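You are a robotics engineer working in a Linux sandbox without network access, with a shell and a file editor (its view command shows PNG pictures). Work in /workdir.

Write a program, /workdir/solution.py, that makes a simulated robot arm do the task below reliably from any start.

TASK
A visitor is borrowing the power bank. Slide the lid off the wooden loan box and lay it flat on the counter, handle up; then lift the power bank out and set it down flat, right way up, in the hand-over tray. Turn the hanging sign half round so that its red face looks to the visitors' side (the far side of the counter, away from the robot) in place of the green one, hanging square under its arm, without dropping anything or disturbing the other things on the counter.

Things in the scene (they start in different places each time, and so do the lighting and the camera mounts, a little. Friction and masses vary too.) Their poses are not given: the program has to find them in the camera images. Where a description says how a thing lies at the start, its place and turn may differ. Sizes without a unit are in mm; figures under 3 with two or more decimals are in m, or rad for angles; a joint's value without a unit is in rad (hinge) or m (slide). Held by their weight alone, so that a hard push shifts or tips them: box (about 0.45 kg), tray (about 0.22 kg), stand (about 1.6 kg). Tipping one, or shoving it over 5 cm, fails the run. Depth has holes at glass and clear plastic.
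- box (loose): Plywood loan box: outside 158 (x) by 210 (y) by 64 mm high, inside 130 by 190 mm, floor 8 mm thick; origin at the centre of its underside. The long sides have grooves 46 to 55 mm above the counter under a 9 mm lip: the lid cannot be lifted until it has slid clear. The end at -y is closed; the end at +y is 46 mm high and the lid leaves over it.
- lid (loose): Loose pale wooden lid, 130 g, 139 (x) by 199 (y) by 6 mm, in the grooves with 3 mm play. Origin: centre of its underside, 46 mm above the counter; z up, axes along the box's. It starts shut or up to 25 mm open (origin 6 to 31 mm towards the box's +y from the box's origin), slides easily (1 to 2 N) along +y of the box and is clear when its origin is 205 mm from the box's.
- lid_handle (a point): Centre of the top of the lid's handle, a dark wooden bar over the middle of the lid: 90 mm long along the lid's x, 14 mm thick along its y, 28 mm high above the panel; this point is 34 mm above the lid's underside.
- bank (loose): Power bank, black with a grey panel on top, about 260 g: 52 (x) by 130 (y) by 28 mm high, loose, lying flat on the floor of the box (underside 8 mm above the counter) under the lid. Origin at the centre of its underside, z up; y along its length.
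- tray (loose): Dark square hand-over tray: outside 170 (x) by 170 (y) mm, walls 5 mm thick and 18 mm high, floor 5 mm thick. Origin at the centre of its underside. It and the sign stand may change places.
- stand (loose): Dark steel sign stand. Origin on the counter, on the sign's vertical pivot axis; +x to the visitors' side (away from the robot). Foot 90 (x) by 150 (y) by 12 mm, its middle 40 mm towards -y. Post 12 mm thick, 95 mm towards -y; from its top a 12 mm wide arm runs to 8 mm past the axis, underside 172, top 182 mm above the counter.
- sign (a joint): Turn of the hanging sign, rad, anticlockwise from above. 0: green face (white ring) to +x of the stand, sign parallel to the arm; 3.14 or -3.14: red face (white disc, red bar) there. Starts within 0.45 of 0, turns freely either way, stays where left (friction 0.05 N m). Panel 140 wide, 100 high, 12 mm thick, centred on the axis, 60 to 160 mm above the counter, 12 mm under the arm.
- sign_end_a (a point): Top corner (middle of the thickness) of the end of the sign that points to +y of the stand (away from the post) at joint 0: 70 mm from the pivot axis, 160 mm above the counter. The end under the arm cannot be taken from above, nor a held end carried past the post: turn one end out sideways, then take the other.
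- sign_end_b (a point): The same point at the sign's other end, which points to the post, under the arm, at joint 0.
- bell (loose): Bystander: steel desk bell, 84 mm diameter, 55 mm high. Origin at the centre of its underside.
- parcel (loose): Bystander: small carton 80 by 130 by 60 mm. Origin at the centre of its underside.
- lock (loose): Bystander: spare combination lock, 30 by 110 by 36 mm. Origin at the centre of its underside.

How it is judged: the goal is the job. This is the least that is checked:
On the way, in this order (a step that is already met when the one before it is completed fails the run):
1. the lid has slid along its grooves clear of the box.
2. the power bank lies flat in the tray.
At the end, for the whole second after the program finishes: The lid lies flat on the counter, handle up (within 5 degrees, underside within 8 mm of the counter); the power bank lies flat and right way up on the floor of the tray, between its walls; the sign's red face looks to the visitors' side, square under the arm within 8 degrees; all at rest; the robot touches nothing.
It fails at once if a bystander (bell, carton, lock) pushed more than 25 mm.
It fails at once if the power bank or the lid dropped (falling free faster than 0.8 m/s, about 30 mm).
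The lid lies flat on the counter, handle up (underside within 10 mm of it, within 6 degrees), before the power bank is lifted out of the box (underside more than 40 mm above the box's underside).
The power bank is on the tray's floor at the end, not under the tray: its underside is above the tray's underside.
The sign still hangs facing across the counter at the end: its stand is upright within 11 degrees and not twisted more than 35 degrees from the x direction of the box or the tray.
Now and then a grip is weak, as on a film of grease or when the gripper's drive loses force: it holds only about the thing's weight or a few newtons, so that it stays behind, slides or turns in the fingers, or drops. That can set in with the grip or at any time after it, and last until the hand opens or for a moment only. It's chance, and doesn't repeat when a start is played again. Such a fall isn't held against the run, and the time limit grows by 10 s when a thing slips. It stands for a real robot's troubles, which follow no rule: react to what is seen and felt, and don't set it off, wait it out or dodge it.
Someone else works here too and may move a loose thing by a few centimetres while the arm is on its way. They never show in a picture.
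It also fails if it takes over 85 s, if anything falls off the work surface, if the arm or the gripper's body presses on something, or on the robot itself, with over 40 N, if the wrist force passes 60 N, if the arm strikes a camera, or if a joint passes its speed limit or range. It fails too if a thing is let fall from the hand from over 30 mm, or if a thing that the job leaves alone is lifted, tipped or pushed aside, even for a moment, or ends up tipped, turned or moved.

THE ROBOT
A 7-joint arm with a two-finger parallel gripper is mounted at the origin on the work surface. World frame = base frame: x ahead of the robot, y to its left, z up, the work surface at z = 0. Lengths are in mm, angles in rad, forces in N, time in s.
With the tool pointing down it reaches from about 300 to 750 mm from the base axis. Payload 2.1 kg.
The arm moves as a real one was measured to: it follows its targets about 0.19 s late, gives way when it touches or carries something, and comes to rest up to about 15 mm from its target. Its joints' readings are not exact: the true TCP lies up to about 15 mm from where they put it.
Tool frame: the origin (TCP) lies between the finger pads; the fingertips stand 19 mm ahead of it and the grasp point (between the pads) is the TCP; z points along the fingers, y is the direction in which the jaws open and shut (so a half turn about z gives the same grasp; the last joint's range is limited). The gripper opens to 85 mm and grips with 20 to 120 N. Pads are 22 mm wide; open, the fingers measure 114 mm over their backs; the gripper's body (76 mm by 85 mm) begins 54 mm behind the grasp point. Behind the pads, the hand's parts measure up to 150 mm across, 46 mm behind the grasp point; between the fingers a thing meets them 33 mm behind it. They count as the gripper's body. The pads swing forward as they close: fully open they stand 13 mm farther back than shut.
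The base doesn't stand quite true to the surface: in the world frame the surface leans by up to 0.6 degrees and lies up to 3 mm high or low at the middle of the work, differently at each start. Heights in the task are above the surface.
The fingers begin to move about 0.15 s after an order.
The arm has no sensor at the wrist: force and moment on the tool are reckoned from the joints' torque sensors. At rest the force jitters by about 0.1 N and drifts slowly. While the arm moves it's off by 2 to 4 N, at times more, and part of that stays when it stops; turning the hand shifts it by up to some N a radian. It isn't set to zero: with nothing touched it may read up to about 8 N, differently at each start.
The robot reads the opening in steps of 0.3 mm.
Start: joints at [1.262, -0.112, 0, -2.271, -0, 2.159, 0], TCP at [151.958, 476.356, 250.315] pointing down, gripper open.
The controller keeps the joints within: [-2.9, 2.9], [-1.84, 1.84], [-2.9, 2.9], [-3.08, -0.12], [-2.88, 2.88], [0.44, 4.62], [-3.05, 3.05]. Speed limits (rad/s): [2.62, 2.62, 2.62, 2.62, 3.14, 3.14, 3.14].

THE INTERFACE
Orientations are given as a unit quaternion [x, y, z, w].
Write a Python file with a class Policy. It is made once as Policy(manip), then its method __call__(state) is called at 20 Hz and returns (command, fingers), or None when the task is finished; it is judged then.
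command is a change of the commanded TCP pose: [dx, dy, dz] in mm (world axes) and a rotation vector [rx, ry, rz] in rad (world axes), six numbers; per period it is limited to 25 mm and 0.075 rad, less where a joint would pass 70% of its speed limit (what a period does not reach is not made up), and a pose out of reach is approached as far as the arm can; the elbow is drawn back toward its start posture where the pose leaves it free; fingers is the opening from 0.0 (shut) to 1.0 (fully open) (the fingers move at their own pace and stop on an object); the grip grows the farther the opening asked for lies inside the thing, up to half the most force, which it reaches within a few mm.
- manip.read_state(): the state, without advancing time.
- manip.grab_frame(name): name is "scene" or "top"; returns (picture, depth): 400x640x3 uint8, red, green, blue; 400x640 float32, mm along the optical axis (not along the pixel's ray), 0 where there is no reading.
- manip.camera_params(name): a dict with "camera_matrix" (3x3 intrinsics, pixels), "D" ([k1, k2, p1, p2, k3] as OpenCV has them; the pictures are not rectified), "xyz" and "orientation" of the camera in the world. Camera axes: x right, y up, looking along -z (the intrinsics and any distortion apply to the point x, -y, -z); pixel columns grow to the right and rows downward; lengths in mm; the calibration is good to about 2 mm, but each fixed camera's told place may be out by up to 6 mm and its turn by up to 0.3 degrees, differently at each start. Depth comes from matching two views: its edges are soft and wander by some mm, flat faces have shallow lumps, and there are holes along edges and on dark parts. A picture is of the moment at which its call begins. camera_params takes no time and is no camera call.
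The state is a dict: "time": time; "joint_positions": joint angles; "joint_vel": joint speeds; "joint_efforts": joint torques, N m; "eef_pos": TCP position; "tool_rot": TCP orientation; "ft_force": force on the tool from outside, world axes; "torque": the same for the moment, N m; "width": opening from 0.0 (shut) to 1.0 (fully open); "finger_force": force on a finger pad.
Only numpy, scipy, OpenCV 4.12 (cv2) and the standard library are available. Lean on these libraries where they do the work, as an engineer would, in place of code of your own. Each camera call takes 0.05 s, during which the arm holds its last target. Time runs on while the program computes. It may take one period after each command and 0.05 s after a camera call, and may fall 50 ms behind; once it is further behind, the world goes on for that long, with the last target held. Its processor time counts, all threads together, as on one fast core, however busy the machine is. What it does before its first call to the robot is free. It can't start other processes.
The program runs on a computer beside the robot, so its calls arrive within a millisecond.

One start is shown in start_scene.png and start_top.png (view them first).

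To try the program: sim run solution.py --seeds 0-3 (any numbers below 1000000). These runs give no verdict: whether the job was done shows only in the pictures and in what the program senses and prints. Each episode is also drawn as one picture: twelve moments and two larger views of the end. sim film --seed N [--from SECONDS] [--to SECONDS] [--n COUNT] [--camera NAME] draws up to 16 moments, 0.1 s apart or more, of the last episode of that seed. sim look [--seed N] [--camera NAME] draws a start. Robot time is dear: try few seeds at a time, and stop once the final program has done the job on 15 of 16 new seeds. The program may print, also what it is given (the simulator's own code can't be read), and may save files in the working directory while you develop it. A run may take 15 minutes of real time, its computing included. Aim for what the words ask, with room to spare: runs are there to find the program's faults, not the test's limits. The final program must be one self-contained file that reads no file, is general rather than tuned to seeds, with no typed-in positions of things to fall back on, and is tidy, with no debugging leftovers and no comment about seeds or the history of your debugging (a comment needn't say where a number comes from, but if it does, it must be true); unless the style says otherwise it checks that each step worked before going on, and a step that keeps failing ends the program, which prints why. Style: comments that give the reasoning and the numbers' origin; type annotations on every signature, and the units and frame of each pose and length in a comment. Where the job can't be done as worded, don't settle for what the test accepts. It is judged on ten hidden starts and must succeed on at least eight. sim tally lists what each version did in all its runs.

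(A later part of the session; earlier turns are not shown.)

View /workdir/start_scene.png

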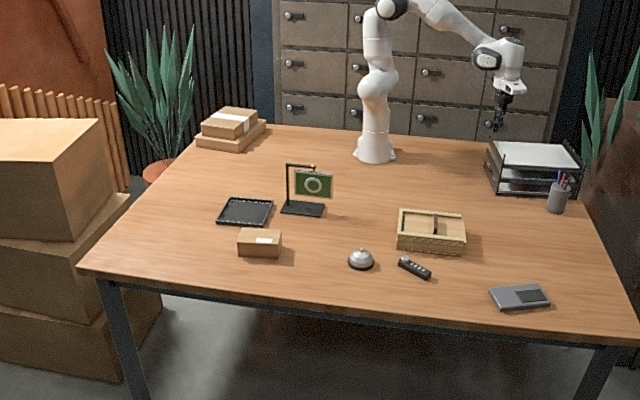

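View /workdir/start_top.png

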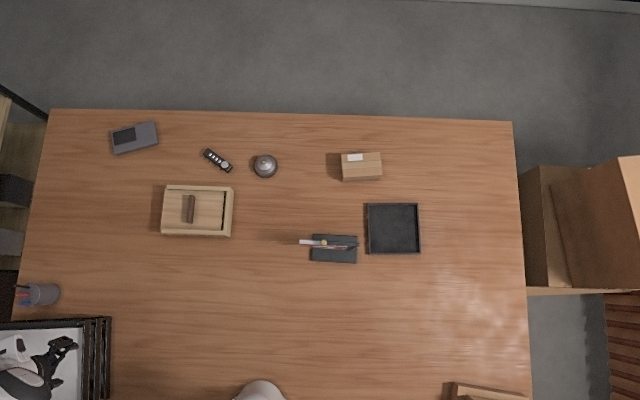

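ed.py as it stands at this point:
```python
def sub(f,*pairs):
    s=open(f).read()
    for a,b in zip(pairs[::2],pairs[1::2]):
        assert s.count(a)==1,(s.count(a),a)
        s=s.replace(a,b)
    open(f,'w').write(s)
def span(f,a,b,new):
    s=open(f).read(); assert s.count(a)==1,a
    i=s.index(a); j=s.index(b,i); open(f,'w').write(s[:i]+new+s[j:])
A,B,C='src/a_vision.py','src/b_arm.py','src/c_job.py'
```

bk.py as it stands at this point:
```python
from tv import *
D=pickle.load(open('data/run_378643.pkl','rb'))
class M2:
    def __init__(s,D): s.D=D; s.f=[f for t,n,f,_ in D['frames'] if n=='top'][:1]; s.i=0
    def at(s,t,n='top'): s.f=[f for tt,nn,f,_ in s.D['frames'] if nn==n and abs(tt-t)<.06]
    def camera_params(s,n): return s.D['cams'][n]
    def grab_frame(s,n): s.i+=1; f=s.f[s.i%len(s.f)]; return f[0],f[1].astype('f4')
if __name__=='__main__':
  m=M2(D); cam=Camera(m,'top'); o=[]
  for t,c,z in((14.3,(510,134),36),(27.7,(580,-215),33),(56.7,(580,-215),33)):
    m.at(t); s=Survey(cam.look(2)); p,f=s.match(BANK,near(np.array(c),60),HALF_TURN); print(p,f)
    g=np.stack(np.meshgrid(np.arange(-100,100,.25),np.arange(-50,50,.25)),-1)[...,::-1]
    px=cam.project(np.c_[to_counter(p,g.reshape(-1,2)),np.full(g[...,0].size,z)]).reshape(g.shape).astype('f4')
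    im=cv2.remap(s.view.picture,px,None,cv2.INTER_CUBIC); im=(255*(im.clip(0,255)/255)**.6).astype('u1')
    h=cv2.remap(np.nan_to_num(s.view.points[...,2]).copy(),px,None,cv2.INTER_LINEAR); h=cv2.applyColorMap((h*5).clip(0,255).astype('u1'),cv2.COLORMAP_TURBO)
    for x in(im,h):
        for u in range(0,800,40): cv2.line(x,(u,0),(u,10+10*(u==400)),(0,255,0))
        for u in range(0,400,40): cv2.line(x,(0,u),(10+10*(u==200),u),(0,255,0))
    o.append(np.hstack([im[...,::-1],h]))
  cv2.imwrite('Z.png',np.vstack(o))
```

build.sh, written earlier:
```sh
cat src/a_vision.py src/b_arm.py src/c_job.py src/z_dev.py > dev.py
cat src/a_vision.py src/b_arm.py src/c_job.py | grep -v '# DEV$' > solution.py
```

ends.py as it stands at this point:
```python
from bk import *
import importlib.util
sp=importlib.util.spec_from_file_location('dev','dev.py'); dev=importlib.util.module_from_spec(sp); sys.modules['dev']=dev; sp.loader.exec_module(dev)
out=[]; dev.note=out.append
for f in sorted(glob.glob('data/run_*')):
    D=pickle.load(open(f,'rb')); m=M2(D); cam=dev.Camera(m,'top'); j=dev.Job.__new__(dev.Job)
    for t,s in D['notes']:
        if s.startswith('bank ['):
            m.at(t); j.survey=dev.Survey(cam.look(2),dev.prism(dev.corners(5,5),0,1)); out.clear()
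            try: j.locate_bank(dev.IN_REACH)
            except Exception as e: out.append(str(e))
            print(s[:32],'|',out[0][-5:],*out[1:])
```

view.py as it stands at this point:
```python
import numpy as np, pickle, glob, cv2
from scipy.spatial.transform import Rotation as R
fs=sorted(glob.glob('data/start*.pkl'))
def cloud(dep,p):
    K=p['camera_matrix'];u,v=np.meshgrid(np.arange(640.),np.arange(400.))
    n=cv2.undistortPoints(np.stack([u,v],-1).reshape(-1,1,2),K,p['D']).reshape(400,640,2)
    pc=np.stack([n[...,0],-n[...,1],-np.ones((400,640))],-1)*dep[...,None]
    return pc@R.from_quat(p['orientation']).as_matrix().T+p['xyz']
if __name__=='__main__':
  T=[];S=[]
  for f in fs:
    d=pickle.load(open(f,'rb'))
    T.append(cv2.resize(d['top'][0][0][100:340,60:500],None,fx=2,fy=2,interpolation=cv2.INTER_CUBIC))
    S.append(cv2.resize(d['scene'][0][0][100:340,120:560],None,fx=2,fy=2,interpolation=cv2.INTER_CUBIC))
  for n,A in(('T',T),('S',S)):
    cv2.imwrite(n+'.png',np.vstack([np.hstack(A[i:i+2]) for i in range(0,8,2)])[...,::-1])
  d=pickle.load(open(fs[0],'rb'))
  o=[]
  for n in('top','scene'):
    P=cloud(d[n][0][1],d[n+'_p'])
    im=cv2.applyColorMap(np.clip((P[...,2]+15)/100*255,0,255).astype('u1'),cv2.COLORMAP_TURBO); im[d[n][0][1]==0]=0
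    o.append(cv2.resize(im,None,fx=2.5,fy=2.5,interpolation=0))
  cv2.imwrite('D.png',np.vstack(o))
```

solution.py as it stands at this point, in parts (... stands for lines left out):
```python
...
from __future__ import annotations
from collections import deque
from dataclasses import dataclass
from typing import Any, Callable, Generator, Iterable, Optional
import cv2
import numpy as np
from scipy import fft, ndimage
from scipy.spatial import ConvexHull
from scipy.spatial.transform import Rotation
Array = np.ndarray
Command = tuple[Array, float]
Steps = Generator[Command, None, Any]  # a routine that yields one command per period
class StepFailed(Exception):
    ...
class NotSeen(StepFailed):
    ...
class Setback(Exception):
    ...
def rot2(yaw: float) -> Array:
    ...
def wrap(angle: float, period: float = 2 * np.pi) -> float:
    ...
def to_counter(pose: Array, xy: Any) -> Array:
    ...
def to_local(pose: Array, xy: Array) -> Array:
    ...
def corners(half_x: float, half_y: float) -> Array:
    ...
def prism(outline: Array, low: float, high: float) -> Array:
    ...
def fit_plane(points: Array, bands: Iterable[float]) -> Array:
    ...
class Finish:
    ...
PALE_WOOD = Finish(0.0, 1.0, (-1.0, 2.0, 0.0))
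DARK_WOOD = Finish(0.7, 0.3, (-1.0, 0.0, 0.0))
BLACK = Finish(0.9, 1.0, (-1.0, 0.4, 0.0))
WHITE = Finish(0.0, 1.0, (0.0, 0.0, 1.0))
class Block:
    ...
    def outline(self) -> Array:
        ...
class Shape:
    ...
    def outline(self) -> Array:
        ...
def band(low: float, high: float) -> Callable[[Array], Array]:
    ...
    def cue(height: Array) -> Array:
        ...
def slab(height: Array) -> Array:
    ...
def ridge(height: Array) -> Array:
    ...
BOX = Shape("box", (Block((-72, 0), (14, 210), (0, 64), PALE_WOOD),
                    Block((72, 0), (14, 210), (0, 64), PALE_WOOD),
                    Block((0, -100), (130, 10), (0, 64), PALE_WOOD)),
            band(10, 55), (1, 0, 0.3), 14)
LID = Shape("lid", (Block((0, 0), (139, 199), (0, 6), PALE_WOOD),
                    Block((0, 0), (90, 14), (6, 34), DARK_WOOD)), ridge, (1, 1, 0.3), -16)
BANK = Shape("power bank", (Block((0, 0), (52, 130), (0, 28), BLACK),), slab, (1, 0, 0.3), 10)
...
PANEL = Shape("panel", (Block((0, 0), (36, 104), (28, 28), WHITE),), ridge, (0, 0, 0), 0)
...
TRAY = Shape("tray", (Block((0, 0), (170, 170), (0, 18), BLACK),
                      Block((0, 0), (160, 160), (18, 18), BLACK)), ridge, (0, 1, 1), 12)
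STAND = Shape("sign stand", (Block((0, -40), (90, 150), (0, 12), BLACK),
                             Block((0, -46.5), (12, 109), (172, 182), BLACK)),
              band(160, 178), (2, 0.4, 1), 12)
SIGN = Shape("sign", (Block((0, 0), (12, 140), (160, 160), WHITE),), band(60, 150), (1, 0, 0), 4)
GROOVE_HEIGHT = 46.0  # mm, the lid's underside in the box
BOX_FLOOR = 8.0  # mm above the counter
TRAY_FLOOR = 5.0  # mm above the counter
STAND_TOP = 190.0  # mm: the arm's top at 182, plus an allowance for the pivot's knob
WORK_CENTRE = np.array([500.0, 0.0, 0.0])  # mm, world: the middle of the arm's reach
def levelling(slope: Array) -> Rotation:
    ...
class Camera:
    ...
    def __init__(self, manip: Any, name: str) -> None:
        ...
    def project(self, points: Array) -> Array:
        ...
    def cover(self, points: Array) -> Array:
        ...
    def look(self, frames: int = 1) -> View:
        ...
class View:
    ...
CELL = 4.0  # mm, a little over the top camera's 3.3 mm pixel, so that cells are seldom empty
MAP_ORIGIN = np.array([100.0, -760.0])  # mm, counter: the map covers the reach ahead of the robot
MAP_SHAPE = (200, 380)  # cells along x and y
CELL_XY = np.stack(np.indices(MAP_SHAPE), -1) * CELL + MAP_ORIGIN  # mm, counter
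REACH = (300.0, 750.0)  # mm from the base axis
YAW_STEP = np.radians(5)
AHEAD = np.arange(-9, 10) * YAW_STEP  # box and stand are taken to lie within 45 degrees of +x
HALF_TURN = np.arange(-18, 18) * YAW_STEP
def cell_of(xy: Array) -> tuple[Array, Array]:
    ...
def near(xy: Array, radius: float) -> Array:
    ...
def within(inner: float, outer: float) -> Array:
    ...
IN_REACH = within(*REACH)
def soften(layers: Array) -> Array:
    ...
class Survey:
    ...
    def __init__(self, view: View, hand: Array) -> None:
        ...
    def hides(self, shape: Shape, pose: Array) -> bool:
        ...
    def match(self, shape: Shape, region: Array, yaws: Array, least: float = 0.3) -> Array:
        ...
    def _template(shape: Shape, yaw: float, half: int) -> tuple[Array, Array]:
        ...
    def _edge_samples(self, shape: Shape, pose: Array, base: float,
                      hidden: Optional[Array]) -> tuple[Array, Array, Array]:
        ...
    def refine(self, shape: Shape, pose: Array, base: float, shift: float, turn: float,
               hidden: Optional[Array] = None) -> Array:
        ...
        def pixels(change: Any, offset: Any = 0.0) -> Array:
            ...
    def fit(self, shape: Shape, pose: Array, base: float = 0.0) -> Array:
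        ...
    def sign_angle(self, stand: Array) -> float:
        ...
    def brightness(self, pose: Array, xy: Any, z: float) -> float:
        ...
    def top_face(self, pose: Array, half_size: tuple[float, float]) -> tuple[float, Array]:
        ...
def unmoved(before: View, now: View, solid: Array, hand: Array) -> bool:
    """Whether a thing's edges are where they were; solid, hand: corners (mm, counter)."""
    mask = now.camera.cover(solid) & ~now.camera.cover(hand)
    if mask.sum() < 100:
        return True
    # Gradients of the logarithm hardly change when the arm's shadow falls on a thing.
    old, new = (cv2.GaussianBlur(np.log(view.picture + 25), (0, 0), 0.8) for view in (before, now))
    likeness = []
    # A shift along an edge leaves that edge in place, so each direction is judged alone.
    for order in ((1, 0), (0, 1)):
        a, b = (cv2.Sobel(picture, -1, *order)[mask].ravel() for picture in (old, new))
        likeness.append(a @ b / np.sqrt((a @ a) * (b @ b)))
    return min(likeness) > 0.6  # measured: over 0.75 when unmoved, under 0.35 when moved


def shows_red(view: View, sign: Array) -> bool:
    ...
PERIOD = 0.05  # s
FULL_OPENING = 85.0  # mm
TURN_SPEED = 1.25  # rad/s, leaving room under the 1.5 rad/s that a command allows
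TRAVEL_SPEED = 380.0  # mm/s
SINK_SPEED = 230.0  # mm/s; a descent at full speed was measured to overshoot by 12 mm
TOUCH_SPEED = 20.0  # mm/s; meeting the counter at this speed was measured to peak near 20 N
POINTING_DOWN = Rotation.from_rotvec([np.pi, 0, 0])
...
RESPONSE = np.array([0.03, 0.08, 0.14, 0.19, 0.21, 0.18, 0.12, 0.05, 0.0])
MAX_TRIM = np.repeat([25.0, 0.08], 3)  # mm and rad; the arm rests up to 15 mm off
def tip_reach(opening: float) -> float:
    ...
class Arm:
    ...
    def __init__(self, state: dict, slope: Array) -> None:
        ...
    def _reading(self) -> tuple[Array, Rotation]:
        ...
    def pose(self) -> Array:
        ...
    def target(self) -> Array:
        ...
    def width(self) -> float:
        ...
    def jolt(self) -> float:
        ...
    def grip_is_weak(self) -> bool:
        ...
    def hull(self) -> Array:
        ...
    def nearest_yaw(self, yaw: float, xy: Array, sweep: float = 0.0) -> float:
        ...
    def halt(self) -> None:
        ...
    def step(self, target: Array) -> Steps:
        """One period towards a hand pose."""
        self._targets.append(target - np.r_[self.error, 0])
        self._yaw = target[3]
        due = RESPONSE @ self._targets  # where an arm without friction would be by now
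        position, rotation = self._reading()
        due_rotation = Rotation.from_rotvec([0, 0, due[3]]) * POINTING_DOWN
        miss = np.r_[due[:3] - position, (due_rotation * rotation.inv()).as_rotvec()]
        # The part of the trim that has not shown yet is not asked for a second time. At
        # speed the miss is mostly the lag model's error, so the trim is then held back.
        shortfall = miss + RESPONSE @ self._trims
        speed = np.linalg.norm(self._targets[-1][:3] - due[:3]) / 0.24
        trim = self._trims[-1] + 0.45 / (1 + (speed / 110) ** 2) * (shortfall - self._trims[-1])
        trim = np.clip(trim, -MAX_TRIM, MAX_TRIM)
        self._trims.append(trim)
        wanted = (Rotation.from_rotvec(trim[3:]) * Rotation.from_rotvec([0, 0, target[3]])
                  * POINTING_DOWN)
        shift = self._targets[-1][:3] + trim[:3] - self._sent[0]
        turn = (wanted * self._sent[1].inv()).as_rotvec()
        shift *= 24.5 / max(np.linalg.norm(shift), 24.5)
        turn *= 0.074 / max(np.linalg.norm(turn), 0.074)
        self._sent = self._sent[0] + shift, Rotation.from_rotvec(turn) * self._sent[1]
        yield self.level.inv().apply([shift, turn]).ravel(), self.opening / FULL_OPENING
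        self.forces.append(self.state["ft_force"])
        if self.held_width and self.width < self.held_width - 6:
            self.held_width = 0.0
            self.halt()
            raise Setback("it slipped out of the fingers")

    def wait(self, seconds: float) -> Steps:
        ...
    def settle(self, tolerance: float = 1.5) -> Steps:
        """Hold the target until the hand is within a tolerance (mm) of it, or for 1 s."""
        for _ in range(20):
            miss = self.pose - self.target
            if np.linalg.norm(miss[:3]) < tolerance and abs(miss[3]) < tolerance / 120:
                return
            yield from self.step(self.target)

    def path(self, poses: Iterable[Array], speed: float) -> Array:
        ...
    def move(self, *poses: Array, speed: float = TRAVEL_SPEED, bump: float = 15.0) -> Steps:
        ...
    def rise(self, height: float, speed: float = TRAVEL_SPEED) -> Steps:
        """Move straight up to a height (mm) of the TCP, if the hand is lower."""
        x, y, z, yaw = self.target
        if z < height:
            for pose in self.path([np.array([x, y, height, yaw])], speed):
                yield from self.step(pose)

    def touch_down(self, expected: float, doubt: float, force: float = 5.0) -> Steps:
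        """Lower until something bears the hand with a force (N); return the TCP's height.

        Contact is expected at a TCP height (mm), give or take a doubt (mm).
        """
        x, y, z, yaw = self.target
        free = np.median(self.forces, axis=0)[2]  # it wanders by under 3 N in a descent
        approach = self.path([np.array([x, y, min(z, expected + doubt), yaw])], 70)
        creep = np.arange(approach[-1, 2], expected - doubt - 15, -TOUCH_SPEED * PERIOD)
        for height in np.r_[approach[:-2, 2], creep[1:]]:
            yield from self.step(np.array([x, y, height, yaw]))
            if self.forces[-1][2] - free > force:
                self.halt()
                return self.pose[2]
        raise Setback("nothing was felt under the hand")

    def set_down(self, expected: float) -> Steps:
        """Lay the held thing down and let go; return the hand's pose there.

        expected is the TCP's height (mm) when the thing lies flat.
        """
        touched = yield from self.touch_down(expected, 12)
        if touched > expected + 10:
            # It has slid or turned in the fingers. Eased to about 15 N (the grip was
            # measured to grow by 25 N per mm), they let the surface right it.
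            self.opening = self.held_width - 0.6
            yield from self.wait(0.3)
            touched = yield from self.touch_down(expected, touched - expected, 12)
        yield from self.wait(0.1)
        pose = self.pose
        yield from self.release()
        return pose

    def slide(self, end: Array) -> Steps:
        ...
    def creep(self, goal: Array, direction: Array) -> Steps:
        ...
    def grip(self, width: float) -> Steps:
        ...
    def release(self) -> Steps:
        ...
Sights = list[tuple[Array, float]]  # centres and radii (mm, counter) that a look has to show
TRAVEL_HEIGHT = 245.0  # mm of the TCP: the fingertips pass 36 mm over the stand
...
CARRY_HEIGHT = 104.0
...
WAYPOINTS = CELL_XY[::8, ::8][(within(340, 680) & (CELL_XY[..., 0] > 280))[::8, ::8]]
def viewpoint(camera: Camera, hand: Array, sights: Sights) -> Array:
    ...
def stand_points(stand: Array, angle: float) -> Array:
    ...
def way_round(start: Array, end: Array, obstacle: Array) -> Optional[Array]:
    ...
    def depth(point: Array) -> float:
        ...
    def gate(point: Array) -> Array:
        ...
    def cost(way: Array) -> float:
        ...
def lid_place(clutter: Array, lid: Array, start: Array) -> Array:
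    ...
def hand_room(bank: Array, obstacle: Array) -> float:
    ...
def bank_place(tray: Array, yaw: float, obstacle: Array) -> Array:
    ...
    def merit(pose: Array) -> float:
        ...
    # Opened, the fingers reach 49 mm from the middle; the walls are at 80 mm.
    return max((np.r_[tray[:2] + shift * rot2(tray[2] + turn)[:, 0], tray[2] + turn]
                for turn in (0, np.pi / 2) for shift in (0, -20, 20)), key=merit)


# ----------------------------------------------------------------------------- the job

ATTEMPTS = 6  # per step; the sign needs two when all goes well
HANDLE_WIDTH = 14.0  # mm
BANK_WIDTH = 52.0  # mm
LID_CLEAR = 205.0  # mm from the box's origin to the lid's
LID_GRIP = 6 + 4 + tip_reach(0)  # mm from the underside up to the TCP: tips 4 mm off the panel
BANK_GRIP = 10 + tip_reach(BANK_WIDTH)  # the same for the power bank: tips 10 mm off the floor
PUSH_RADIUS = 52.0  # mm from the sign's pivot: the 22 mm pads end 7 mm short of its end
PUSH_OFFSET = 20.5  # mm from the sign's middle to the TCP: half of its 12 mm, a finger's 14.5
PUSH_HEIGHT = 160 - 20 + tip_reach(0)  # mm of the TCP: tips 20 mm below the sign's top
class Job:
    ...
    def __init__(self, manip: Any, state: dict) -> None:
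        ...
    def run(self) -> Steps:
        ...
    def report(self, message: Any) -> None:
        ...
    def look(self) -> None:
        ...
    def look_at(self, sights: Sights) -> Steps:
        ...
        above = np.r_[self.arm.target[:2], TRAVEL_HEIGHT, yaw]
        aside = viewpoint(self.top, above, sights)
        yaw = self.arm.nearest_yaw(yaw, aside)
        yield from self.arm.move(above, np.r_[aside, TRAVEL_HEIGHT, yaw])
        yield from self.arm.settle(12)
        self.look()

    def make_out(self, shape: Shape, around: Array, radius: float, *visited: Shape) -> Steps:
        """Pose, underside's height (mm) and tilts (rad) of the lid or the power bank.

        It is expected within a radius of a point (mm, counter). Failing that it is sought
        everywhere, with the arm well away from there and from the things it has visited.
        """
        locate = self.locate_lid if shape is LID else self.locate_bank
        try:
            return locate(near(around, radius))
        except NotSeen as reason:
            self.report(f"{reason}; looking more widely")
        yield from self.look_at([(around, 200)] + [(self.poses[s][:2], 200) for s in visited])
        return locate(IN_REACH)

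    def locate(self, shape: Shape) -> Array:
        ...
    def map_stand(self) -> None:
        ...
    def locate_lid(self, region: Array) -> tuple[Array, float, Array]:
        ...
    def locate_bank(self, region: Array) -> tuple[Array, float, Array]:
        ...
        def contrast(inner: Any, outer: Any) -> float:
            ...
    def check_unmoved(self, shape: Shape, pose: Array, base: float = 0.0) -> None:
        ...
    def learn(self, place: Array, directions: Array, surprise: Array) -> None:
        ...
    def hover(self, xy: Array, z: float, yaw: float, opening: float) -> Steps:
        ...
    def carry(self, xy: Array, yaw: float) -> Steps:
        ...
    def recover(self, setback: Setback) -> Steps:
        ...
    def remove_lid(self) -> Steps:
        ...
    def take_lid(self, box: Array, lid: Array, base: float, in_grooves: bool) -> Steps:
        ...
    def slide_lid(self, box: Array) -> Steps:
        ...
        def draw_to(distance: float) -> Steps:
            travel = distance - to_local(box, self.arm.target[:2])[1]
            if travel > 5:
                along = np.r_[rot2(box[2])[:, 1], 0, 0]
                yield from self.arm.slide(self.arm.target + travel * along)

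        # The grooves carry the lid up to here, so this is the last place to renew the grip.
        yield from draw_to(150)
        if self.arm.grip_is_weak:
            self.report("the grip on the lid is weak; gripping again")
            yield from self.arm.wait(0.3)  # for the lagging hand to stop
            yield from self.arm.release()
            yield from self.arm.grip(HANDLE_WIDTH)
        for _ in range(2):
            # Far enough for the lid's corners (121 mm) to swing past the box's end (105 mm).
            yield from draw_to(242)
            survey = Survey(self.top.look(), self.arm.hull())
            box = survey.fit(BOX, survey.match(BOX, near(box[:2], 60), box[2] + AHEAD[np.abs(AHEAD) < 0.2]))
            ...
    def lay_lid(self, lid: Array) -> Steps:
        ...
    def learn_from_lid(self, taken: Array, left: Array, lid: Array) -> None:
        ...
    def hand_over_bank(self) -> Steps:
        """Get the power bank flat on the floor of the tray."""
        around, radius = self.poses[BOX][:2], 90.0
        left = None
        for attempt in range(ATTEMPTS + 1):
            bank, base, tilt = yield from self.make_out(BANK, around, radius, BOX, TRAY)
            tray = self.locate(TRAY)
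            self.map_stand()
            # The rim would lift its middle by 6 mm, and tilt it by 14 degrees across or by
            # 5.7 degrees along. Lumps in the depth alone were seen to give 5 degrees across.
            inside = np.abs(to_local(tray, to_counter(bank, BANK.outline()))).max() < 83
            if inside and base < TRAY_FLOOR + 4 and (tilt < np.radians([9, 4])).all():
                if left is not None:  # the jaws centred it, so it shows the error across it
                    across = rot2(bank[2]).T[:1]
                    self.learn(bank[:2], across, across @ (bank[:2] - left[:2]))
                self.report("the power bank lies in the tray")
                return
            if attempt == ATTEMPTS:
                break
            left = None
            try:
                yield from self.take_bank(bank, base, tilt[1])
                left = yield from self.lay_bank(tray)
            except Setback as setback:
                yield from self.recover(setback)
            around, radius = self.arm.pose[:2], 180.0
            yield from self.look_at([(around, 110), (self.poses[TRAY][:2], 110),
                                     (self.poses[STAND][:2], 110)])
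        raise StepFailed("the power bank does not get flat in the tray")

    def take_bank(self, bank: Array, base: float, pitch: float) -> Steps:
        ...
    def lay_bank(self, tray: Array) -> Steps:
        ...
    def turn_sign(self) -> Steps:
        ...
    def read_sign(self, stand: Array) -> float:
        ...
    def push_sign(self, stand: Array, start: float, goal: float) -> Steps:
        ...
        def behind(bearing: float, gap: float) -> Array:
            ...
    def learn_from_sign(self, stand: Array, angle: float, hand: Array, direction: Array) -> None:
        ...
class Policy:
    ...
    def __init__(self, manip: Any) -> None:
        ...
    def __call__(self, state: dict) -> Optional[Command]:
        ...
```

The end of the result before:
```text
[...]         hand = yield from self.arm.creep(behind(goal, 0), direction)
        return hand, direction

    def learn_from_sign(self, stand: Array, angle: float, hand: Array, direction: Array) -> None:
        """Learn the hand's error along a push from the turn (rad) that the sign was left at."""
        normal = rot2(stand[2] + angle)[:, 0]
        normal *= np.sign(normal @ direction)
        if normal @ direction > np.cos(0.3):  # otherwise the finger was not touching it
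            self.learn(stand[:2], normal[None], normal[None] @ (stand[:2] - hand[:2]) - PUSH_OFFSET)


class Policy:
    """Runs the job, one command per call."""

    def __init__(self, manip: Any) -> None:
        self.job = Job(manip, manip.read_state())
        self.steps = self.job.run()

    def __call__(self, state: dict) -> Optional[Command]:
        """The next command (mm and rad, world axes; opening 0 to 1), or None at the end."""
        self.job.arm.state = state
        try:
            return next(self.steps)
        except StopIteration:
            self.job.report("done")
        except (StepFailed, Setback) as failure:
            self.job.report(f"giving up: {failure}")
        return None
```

```bash
cd /workdir; python3 - <<'E'
from ed import *
sub(C,'''            box = survey.fit(BOX, survey.match(BOX, near(box[:2], 60), box[2] + AHEAD[np.abs(AHEAD) < 0.2]))''','''            yaws = box[2] + np.arange(-2, 3) * YAW_STEP
            box = survey.fit(BOX, survey.match(BOX, near(box[:2], 60), yaws))''',
"radius, BOX, TRAY)","radius, BOX, TRAY, STAND)","from the things it has visited.","from the things it has passed.","*visited: Shape","*passed: Shape","for s in visited","for s in passed",
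"the sign needs two when all goes well","the sign usually takes two or three")
sub(B,"    if mask.sum() < 100:\n","    if mask.sum() < 100:  # too few pixels to judge by; the force guards remain\n",
"abs(miss[3]) < tolerance / 120:\n","abs(miss[3]) * 120 < tolerance:\n",'''"""Hold the target until the hand is within a tolerance (mm) of it, or for 1 s."""''','''"""Hold the target for up to 1 s, until the hand is within a tolerance (mm) of it.

        A turn counts as the way it moves a corner of the lid, 120 mm out.
        """''',"        speed = np.linalg.norm(self._targets[-1][:3] - due[:3]) / 0.24\n","        speed = np.linalg.norm(self._targets[-1][:3] - due[:3]) / 0.22  # RESPONSE's mean lag, s\n")
import pickle,glob,numpy as np
for f in sorted(glob.glob('data/run_*')):
    D=pickle.load(open(f,'rb')); L=D['log']; F=np.array([l['ft_force'][2] for l in L]); t=np.array([l['time'] for l in L]); tz=np.array([l['target'][2] for l in L]); r=[]
    for tt,s in D['notes']:
        if s.startswith(('touch lid','set down')) and 'again' not in s:
            k=np.searchsorted(t,tt-1e-6); i=k-1
            while tz[i-1]>tz[i]+1e-6: i-=1
            r.append(round((F[i:k-2]-np.median(F[i-7:i+1])).max(),1) if k-2>i else None)
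    print(f[9:15],*r)
E
sh build.sh; awk 'length>100{print FILENAME": "FNR}' solution.py; grep -n -i -E "dev|note\(|seed" solution.py
```

```text
351894 1.8 3.3 2.6
362959 2.7 4.7 3.9
369414 2.0 4.8 2.0
370129 3.3 3.4 2.2
371107 3.3 2.4 4.3 2.5
371363 2.3 3.2 2.4
372282 2.0 4.0 4.1
372845 3.0 2.6 1.6
378643 0.7
379790 3.8 3.8 2.9
397245 2.7 3.4 5.1
406373 1.3 1.7 2.9 1.8
406986 2.2 3.8 4.0
```

```bash
cd /workdir; python3 - <<'E'
from ed import *
sub(B,"force: float = 5.0","force: float = 8.0","# it wanders by under 3 N in a descent","# measured to rise by up to 5 N in a descent","touched - expected, 12)","touched - expected, 14)")
E
sh build.sh; sim run solution.py --seeds 100-107 | tee acc1.txt | sed 's/peaks (.*limit)//' | grep -v printed:
```

```text
seed 100: ran (52.51 s, 1.21 s of it while the program computed)
  : {'wrist_N': 9.3, 'joint_speed': 0.42}
    15.0 s: the lid lies on the counter
    30.2 s: the power bank lies in the tray
    51.1 s: the sign is red, 1.2 degrees off square
    51.1 s: done
seed 101: ran (57.57 s, 1.32 s of it while the program computed)
  : {'wrist_N': 10.9, 'joint_speed': 0.47}
    16.2 s: the lid lies on the counter
    32.5 s: the power bank lies in the tray
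    56.1 s: the sign is red, 0.6 degrees off square
    56.1 s: done
seed 102: ran (84.15 s, 1.65 s of it while the program computed)
  : {'wrist_N': 20.55, 'joint_speed': 0.45}; upsets: ['tray was moved 26 mm at 33.2 s']
    15.6 s: the lid lies on the counter
    22.1 s: it slipped out of the fingers; looking again
    35.0 s: the tray has been moved; looking again
    43.6 s: the power bank lies in the tray
    82.7 s: giving up: the sign does not come square with its red face out
seed 103: ran (50.35 s, 1.1 s of it while the program computed)
  : {'wrist_N': 9.66, 'joint_speed': 0.38}; upsets: ['tray was moved 18 mm at 23.5 s']
    15.4 s: the lid lies on the counter
    24.7 s: the tray has been moved; looking again
    32.6 s: the power bank lies in the tray
    48.9 s: the sign is red, 2.2 degrees off square
    48.9 s: done
seed 104: ran (48.43 s, 1.93 s of it while the program computed)
  : {'wrist_N': 9.7, 'joint_speed': 0.42}
    15.7 s: the lid lies on the counter
    29.4 s: the power bank lies in the tray
    47.0 s: the sign is red, 2.5 degrees off square
    47.0 s: done
seed 105: ran (57.07 s, 1.17 s of it while the program computed)
  : {'wrist_N': 9.57, 'joint_speed': 0.38}; upsets: ['tray was moved 29 mm at 23.1 s']
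    15.6 s: the lid lies on the counter
    24.8 s: the tray has been moved; looking again
    32.3 s: the power bank lies in the tray
    55.6 s: the sign is red, 0.9 degrees off square
    55.6 s: done
seed 106: ran (48.93 s, 1.43 s of it while the program computed)
  : {'wrist_N': 7.47, 'joint_speed': 0.37}
    16.1 s: the lid lies on the counter
    30.7 s: the power bank lies in the tray
    47.5 s: the sign is red, 2.7 degrees off square
    47.5 s: done
seed 107: ran (53.17 s, 0.77 s of it while the program computed)
  : {'wrist_N': 10.8, 'joint_speed': 0.43}
    16.0 s: the lid lies on the counter
    33.4 s: the power bank lies in the tray
    51.7 s: the sign is red, 2.6 degrees off square
    51.7 s: done
seed 100 drawn, picture: /workdir/pics/film_38_100.png
seed 101 drawn, picture: /workdir/pics/film_38_101.png
seed 102 drawn, picture: /workdir/pics/film_38_102.png
seed 103 drawn, picture: /workdir/pics/film_38_103.png
seed 104 drawn, picture: /workdir/pics/film_38_104.png
seed 105 drawn, picture: /workdir/pics/film_38_105.png
seed 106 drawn, picture: /workdir/pics/film_38_106.png
seed 107 drawn, picture: /workdir/pics/film_38_107.png
8 run
```

View /workdir/pics/film_38_102.png

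```bash
cd /workdir; sim run dev.py --seeds 102 | grep -v -E "unmoved|end cues|way|place"
```

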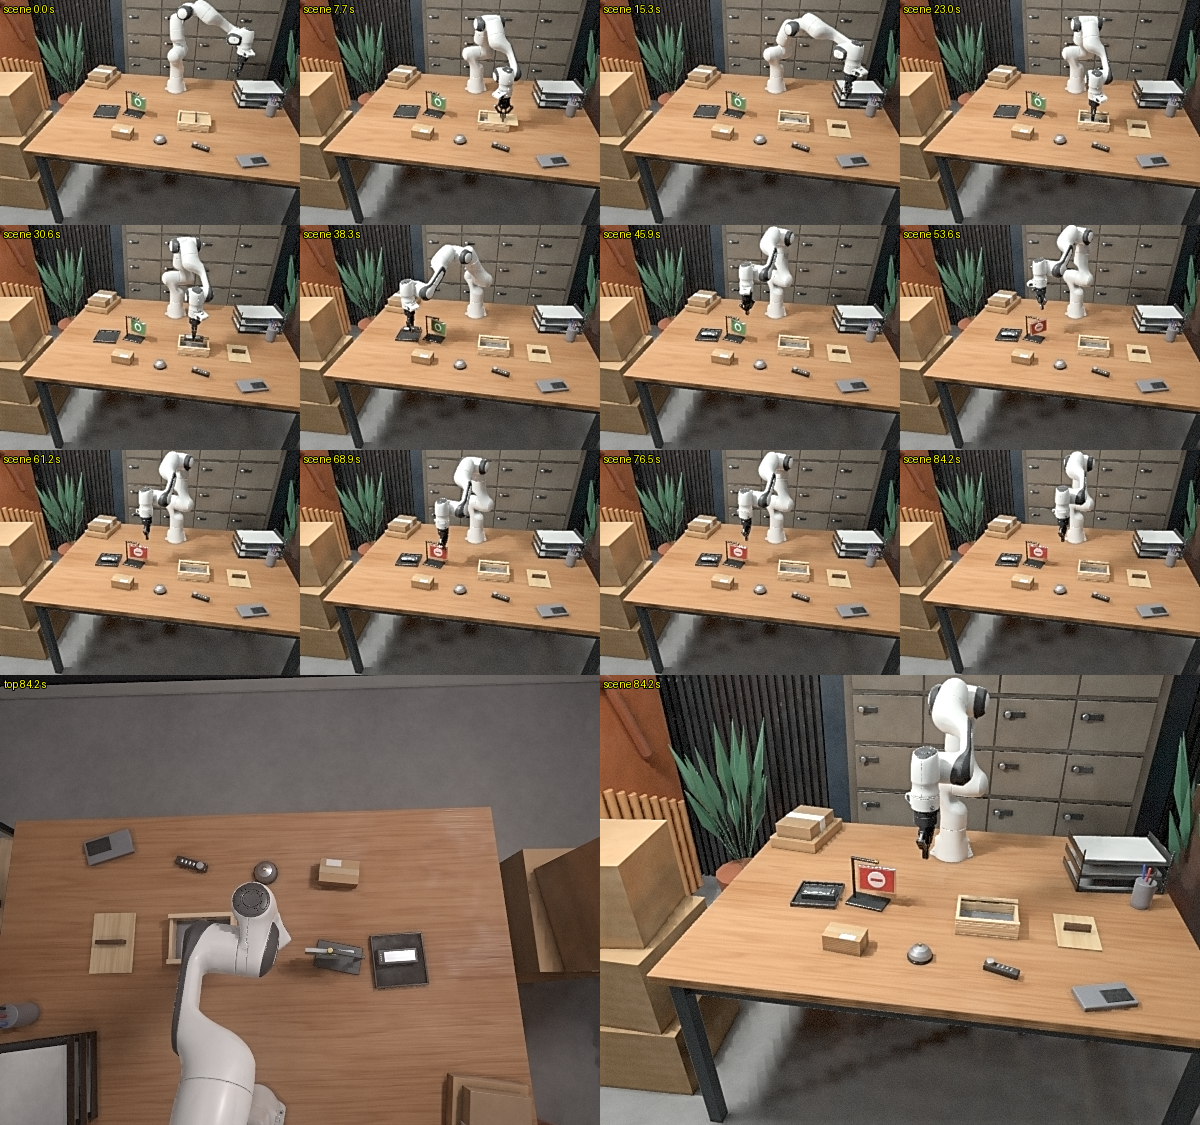

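```text
seed 102: ran (84.0 s, 1.55 s of it while the program computed)
  peaks (forces smoothed over 0.04 s; joint_speed as a share of its limit): {'wrist_N': 22.67, 'joint_speed': 0.45}; upsets: ['tray was moved 26 mm at 32.5 s']
  printed:
    0.1 tray [ 464.37 -474.77    0.04] 
    0.1 sign stand [ 453.6  -230.37   -0.22] 
    0.1 box [531.67 163.     0.  ] 
    0.1 lid [521.57 182.33   0.01] base 46.0 tilt [0.25 0.36]
    0.1 box [531.67 163.     0.  ] 
    5.2 touch lid 4.9
    6.6 grip 12.7 force 59.2
    9.6 box after slide [-7.2   3.03 -0.  ]
    13.1 set down 2.1
    15.3 lid [522.3  468.47   1.57] base 0.1 tilt [0.49 0.85]
    15.3 box [524.47 166.2    0.  ] 
    15.3 learn [-3.34  6.27] error [ 0.    0.   -4.89]
    15.3 s: the lid lies on the counter
    15.3 bank [531.68 157.9   -0.02] base 7.4 tilt [3.47 0.06] face 3.1 lights [2.04 0.96]
    15.3 tray [ 464.53 -474.67    0.05] 
    15.3 sign stand [ 453.97 -230.43   -0.22] 
    15.3 box [524.47 166.2    0.  ] 
    15.3 bank in box [ 7.19 -8.32] -0.02 play 7.9
    20.6 grip 51.2 force 27.7
    21.2 WEAK True z 48
    21.3 s: it slipped out of the fingers; looking again
    21.3 WEAK False z 63
    23.9 bank [527.49 158.1   -0.02] base 7.8 tilt [3.2  0.42] face 3.2 lights [1.55 0.91]
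    23.9 tray [ 464.37 -474.67    0.05] 
    23.9 sign stand [ 461.83 -232.07   -0.22] 
    23.9 box [524.77 166.1    0.01] 
    23.9 bank in box [ 2.67 -8.02] -0.03 play 10.2
    28.9 grip 50.5 force 64.7
    34.3 s: the tray has been moved; looking again
    36.4 tray [ 439.   -466.67    0.04] 
    40.4 set down 4.3
    42.8 bank [ 449.39 -460.74    0.04] base 4.8 tilt [1.23 0.28] face 3.1 lights [1.4  0.86]
    42.8 tray [ 439.07 -466.97    0.04] 
    42.8 sign stand [ 452.87 -230.27   -0.21] 
    42.8 learn [9.61 0.39] error [-3.31  6.22 -9.07]
    42.8 s: the power bank lies in the tray
    42.8 sign stand [ 452.87 -230.27   -0.21] 
    42.8 sign -31.0
    52.0 sign stand [ 460.83 -232.3    -0.22] 
    52.0 sign -122.8
    52.0 learn [0.6  0.59] error [ 6.02  6.6  -9.07]
    59.3 sign stand [ 461.3  -231.57   -0.22] 
    59.3 sign -172.5
    59.3 learn [-5.68  0.53] error [ 6.13  7.64 -9.07]
    64.5 sign stand [ 452.83 -230.33   -0.21] 
    64.5 sign -188.1
    64.5 learn [-1.29  0.47] error [ 1.36 11.13 -9.07]
    70.8 sign stand [ 461.23 -232.3    -0.22] 
    70.8 sign -171.6
    70.8 learn [ 0.89 -0.07] error [ 0.5  11.92 -9.07]
    77.1 sign stand [ 452.4  -230.47   -0.2 ] 
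    77.1 sign -190.1
    77.1 learn [-0.73  0.29] error [ 1.2  12.12 -9.07]
    82.4 sign stand [ 461.33 -232.     -0.22] 
    82.4 sign -170.3
    82.4 learn [ 0.73 -0.04] error [ 0.75 12.65 -9.07]
    82.4 s: giving up: the sign does not come square with its red face out
    tag 370306
seed 102 drawn, picture: /workdir/pics/film_39_102.png
1 run
```

```bash
cd /workdir; cp data/run_370306.pkl data/bimodal.pk; cat > st.py <<'E'
from bk import *
D=pickle.load(open('data/bimodal.pk','rb')); m=M2(D); cam=Camera(m,'top'); o=[]; H=prism(corners(5,5),0,1)
for t in(15.3,23.9,52.0,59.3,64.5,70.8):
    m.at(t); s=Survey(cam.look(2),H); p0=s.match(STAND,IN_REACH,AHEAD); p=s.fit(STAND,p0); k=8; print(p0,p)
    im=cv2.resize(s.view.picture,None,fx=k,fy=k,interpolation=cv2.INTER_CUBIC).clip(0,255).astype('u1'); im=(255*(im/255)**.7).astype('u1'); draw(im,cam,STAND,p,0,k)
    u,v=(cam.project(np.array([[455,-255,100.]]))[0]*k).astype(int); o.append(im[v-200:v+200,u-300:u+300])
cv2.imwrite('Z.png',np.vstack([np.hstack(o[:3]),np.hstack(o[3:])])[...,::-1])
E
python3 st.py
```

View /workdir/Z.png

```text
[ 460.   -232.     -0.17] [ 453.97 -230.43   -0.22]
[ 460.   -232.     -0.17] [ 461.83 -232.07   -0.22]
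[ 464.   -232.     -0.26] [ 460.93 -232.2    -0.22]
[ 460.   -232.     -0.17] [ 461.3  -231.57   -0.22]
[ 460.   -232.     -0.17] [ 452.63 -230.53   -0.21]
[ 464.   -232.     -0.26] [ 461.23 -232.3    -0.22]
```

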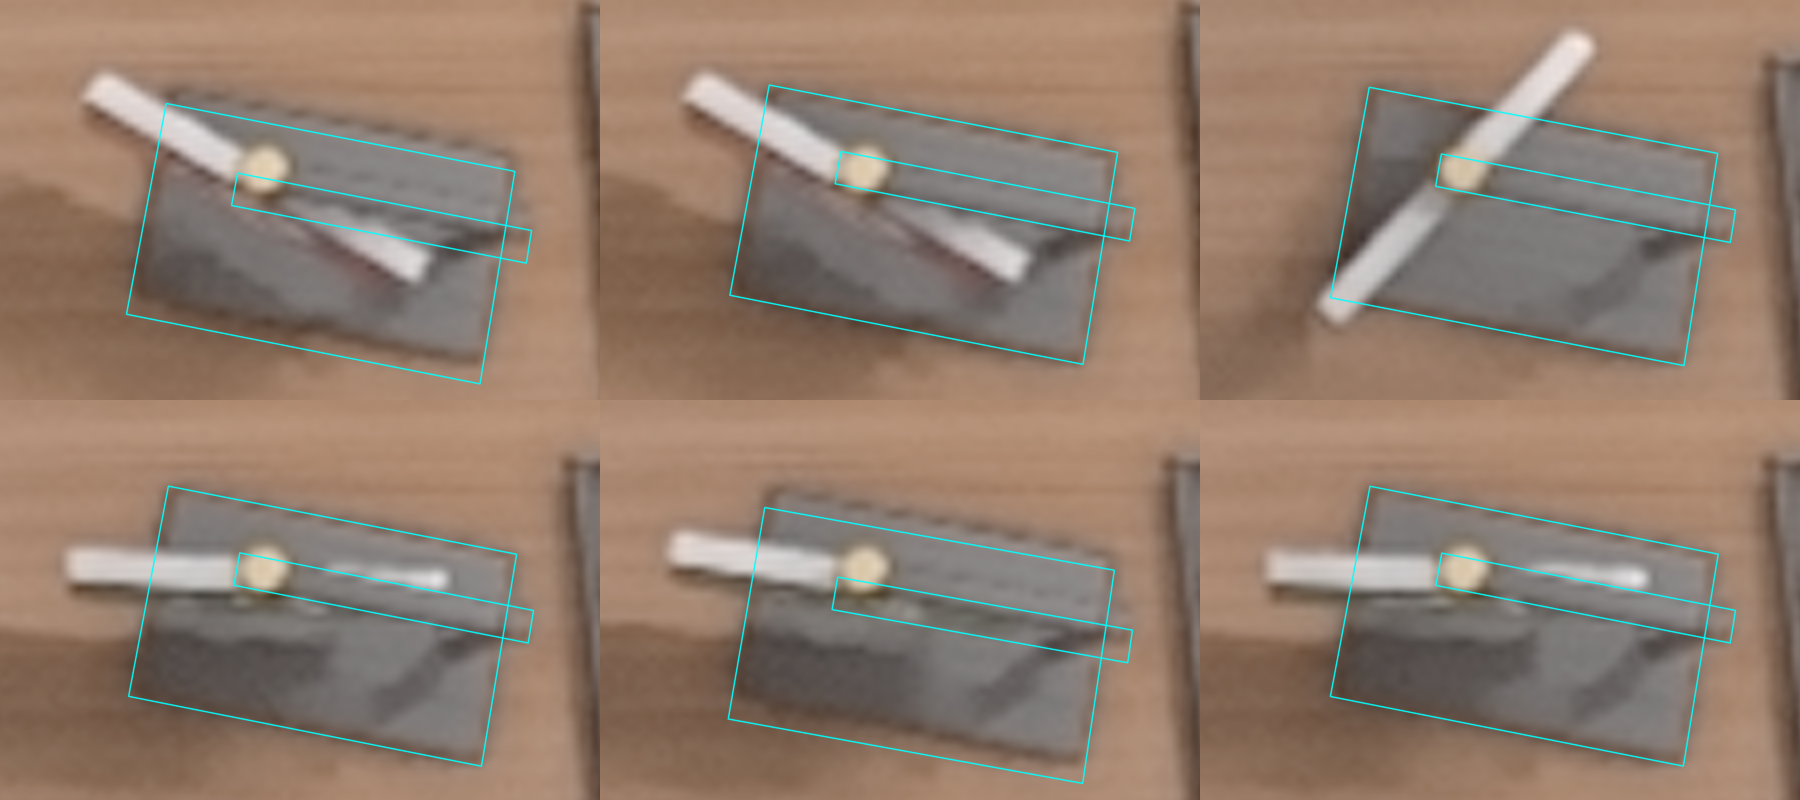

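```bash
cd /workdir; cat > st2.py <<'E'
from bk import *
import dataclasses,v
H=prism(corners(5,5),0,1); SS=[]
for f in sorted(glob.glob('data/run_*'))+sorted(glob.glob('data/start*')):
    D=pickle.load(open(f,'rb'))
    if 'start' in f: cam=Camera(M(D),'top'); L=[Survey(cam.look(2),H)]
    else:
        m=M2(D); cam=Camera(m,'top'); L=[]
        for t in sorted({t for t,s in D['notes'] if s.startswith('match sign stand')}):
            m.at(t)
            if m.f: L.append(Survey(cam.look(2),H))
    R=[]
    for s in L:
        try: p0=s.match(STAND,IN_REACH,AHEAD); q0=s.match(TRAY,IN_REACH,AHEAD)
        except StepFailed: continue
        g=np.stack(np.meshgrid(np.arange(-28,28.1,.5),np.arange(-28,28.1,.5),indexing='ij'),-1)+p0[:2]
        px=cam.project(np.c_[g.reshape(-1,2),np.full(g[...,0].size,186)]).reshape(g.shape).astype('f4')
        im=cv2.remap(s.view.picture,px,None,cv2.INTER_CUBIC); y=(im[...,0]*.3+im[...,1]*.9-im[...,2])
        d=cv2.GaussianBlur(y,(0,0),9)-cv2.GaussianBlur(y,(0,0),18); d[:26]=d[-26:]=d[:,:26]=d[:,-26:]=-99
        k=g[np.unravel_index(d.argmax(),d.shape)]
        R.append((s,p0,k,q0))
    SS.append((f[5:16],R))
def var(sh,c,arm=True):
    return dataclasses.replace(sh,blocks=tuple(dataclasses.replace(b,finish=Finish(.9,1,c)) for b in sh.blocks))
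for name,c1,c2 in(('now',(-1,.4,0),(-1,.4,0)),('RB/lum',(-1,0,1),(-1,.4,0)),('RB',(-1,0,1),(-1,0,1)),('RB.8/lum',(-1,0,.8),(-1,.4,0)),('RG/lum',(-1,1,0),(-1,.4,0)),('RB/.6',(-1,0,1),(-1,0,.6))):
    E=[];Y=[];T=[];bad=[]
    for tag,R in SS:
        P=np.array([s.refine(var(STAND,c2),s.refine(var(STAND,c1),p0,0,10,.12),0,3,.03) for s,p0,k,q in R]); e=P[:,:2]-[r[2] for r in R]
        Q=np.array([s.refine(var(TRAY,c2),s.refine(var(TRAY,c1),q,0,10,.12),0,3,.03)-q for s,p0,k,q in R])
        E+=list(e); Y.append(np.degrees(np.ptp(P[:,2]))); T+=list(Q[:,:2])
        if abs(e).max()>3: bad.append((tag,abs(e).max(0).round(1).tolist()))
    E=np.array(E); print(name,len(E),'mean',E.mean(0),'sd',E.std(0),'max',abs(E).max(0),'yaw ptp max %.1f'%max(Y),'tray-coarse',np.mean(T,0),np.abs(T).max(0),bad)
E
python3 st2.py
```

```text
now 96 mean [-0.54  0.53] sd [2.21 1.05] max [9.6  3.23] yaw ptp max 1.5 tray-coarse [-0.68  0.85] [5.  8.8] [('run_370306.', [9.6, 3.2])]
RB/lum 96 mean [-0.13  0.5 ] sd [1.06 0.86] max [3.07 2.93] yaw ptp max 1.5 tray-coarse [-0.66  0.86] [5.2  6.93] [('start_17992', [3.1, 0.4])]
RB 96 mean [ 0.88 -0.04] sd [2.32 1.01] max [5.87 2.7 ] yaw ptp max 1.7 tray-coarse [-0.69  0.6 ] [3.6  4.23] [('run_351894.', [5.9, 1.5]), ('run_362959.', [3.5, 1.1]), ('run_369414.', [3.8, 1.1]), ('run_370129.', [4.0, 0.7]), ('run_371363.', [4.3, 0.8]), ('run_379790.', [3.2, 2.7]), ('run_406986.', [4.9, 2.0]), ('start_17992', [3.1, 0.3]), ('start_17992', [3.6, 0.7]), ('start_17992', [5.8, 1.7])]
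RB.8/lum 96 mean [-0.16  0.46] sd [1.01 0.89] max [2.33 2.73] yaw ptp max 1.2 tray-coarse [-0.68  0.85] [5.23 8.97] []
RG/lum 96 mean [0.06 0.46] sd [1.22 0.91] max [3.73 2.53] yaw ptp max 2.2 tray-coarse [-0.67  0.83] [5.4  6.93] [('run_370129.', [3.7, 1.7])]
RB/.6 96 mean [-0.01  0.42] sd [1.1  0.85] max [3.27 2.33] yaw ptp max 1.5 tray-coarse [-0.61  0.94] [4.7  6.93] [('run_351894.', [3.1, 0.5]), ('start_17992', [3.3, 0.7])]
```

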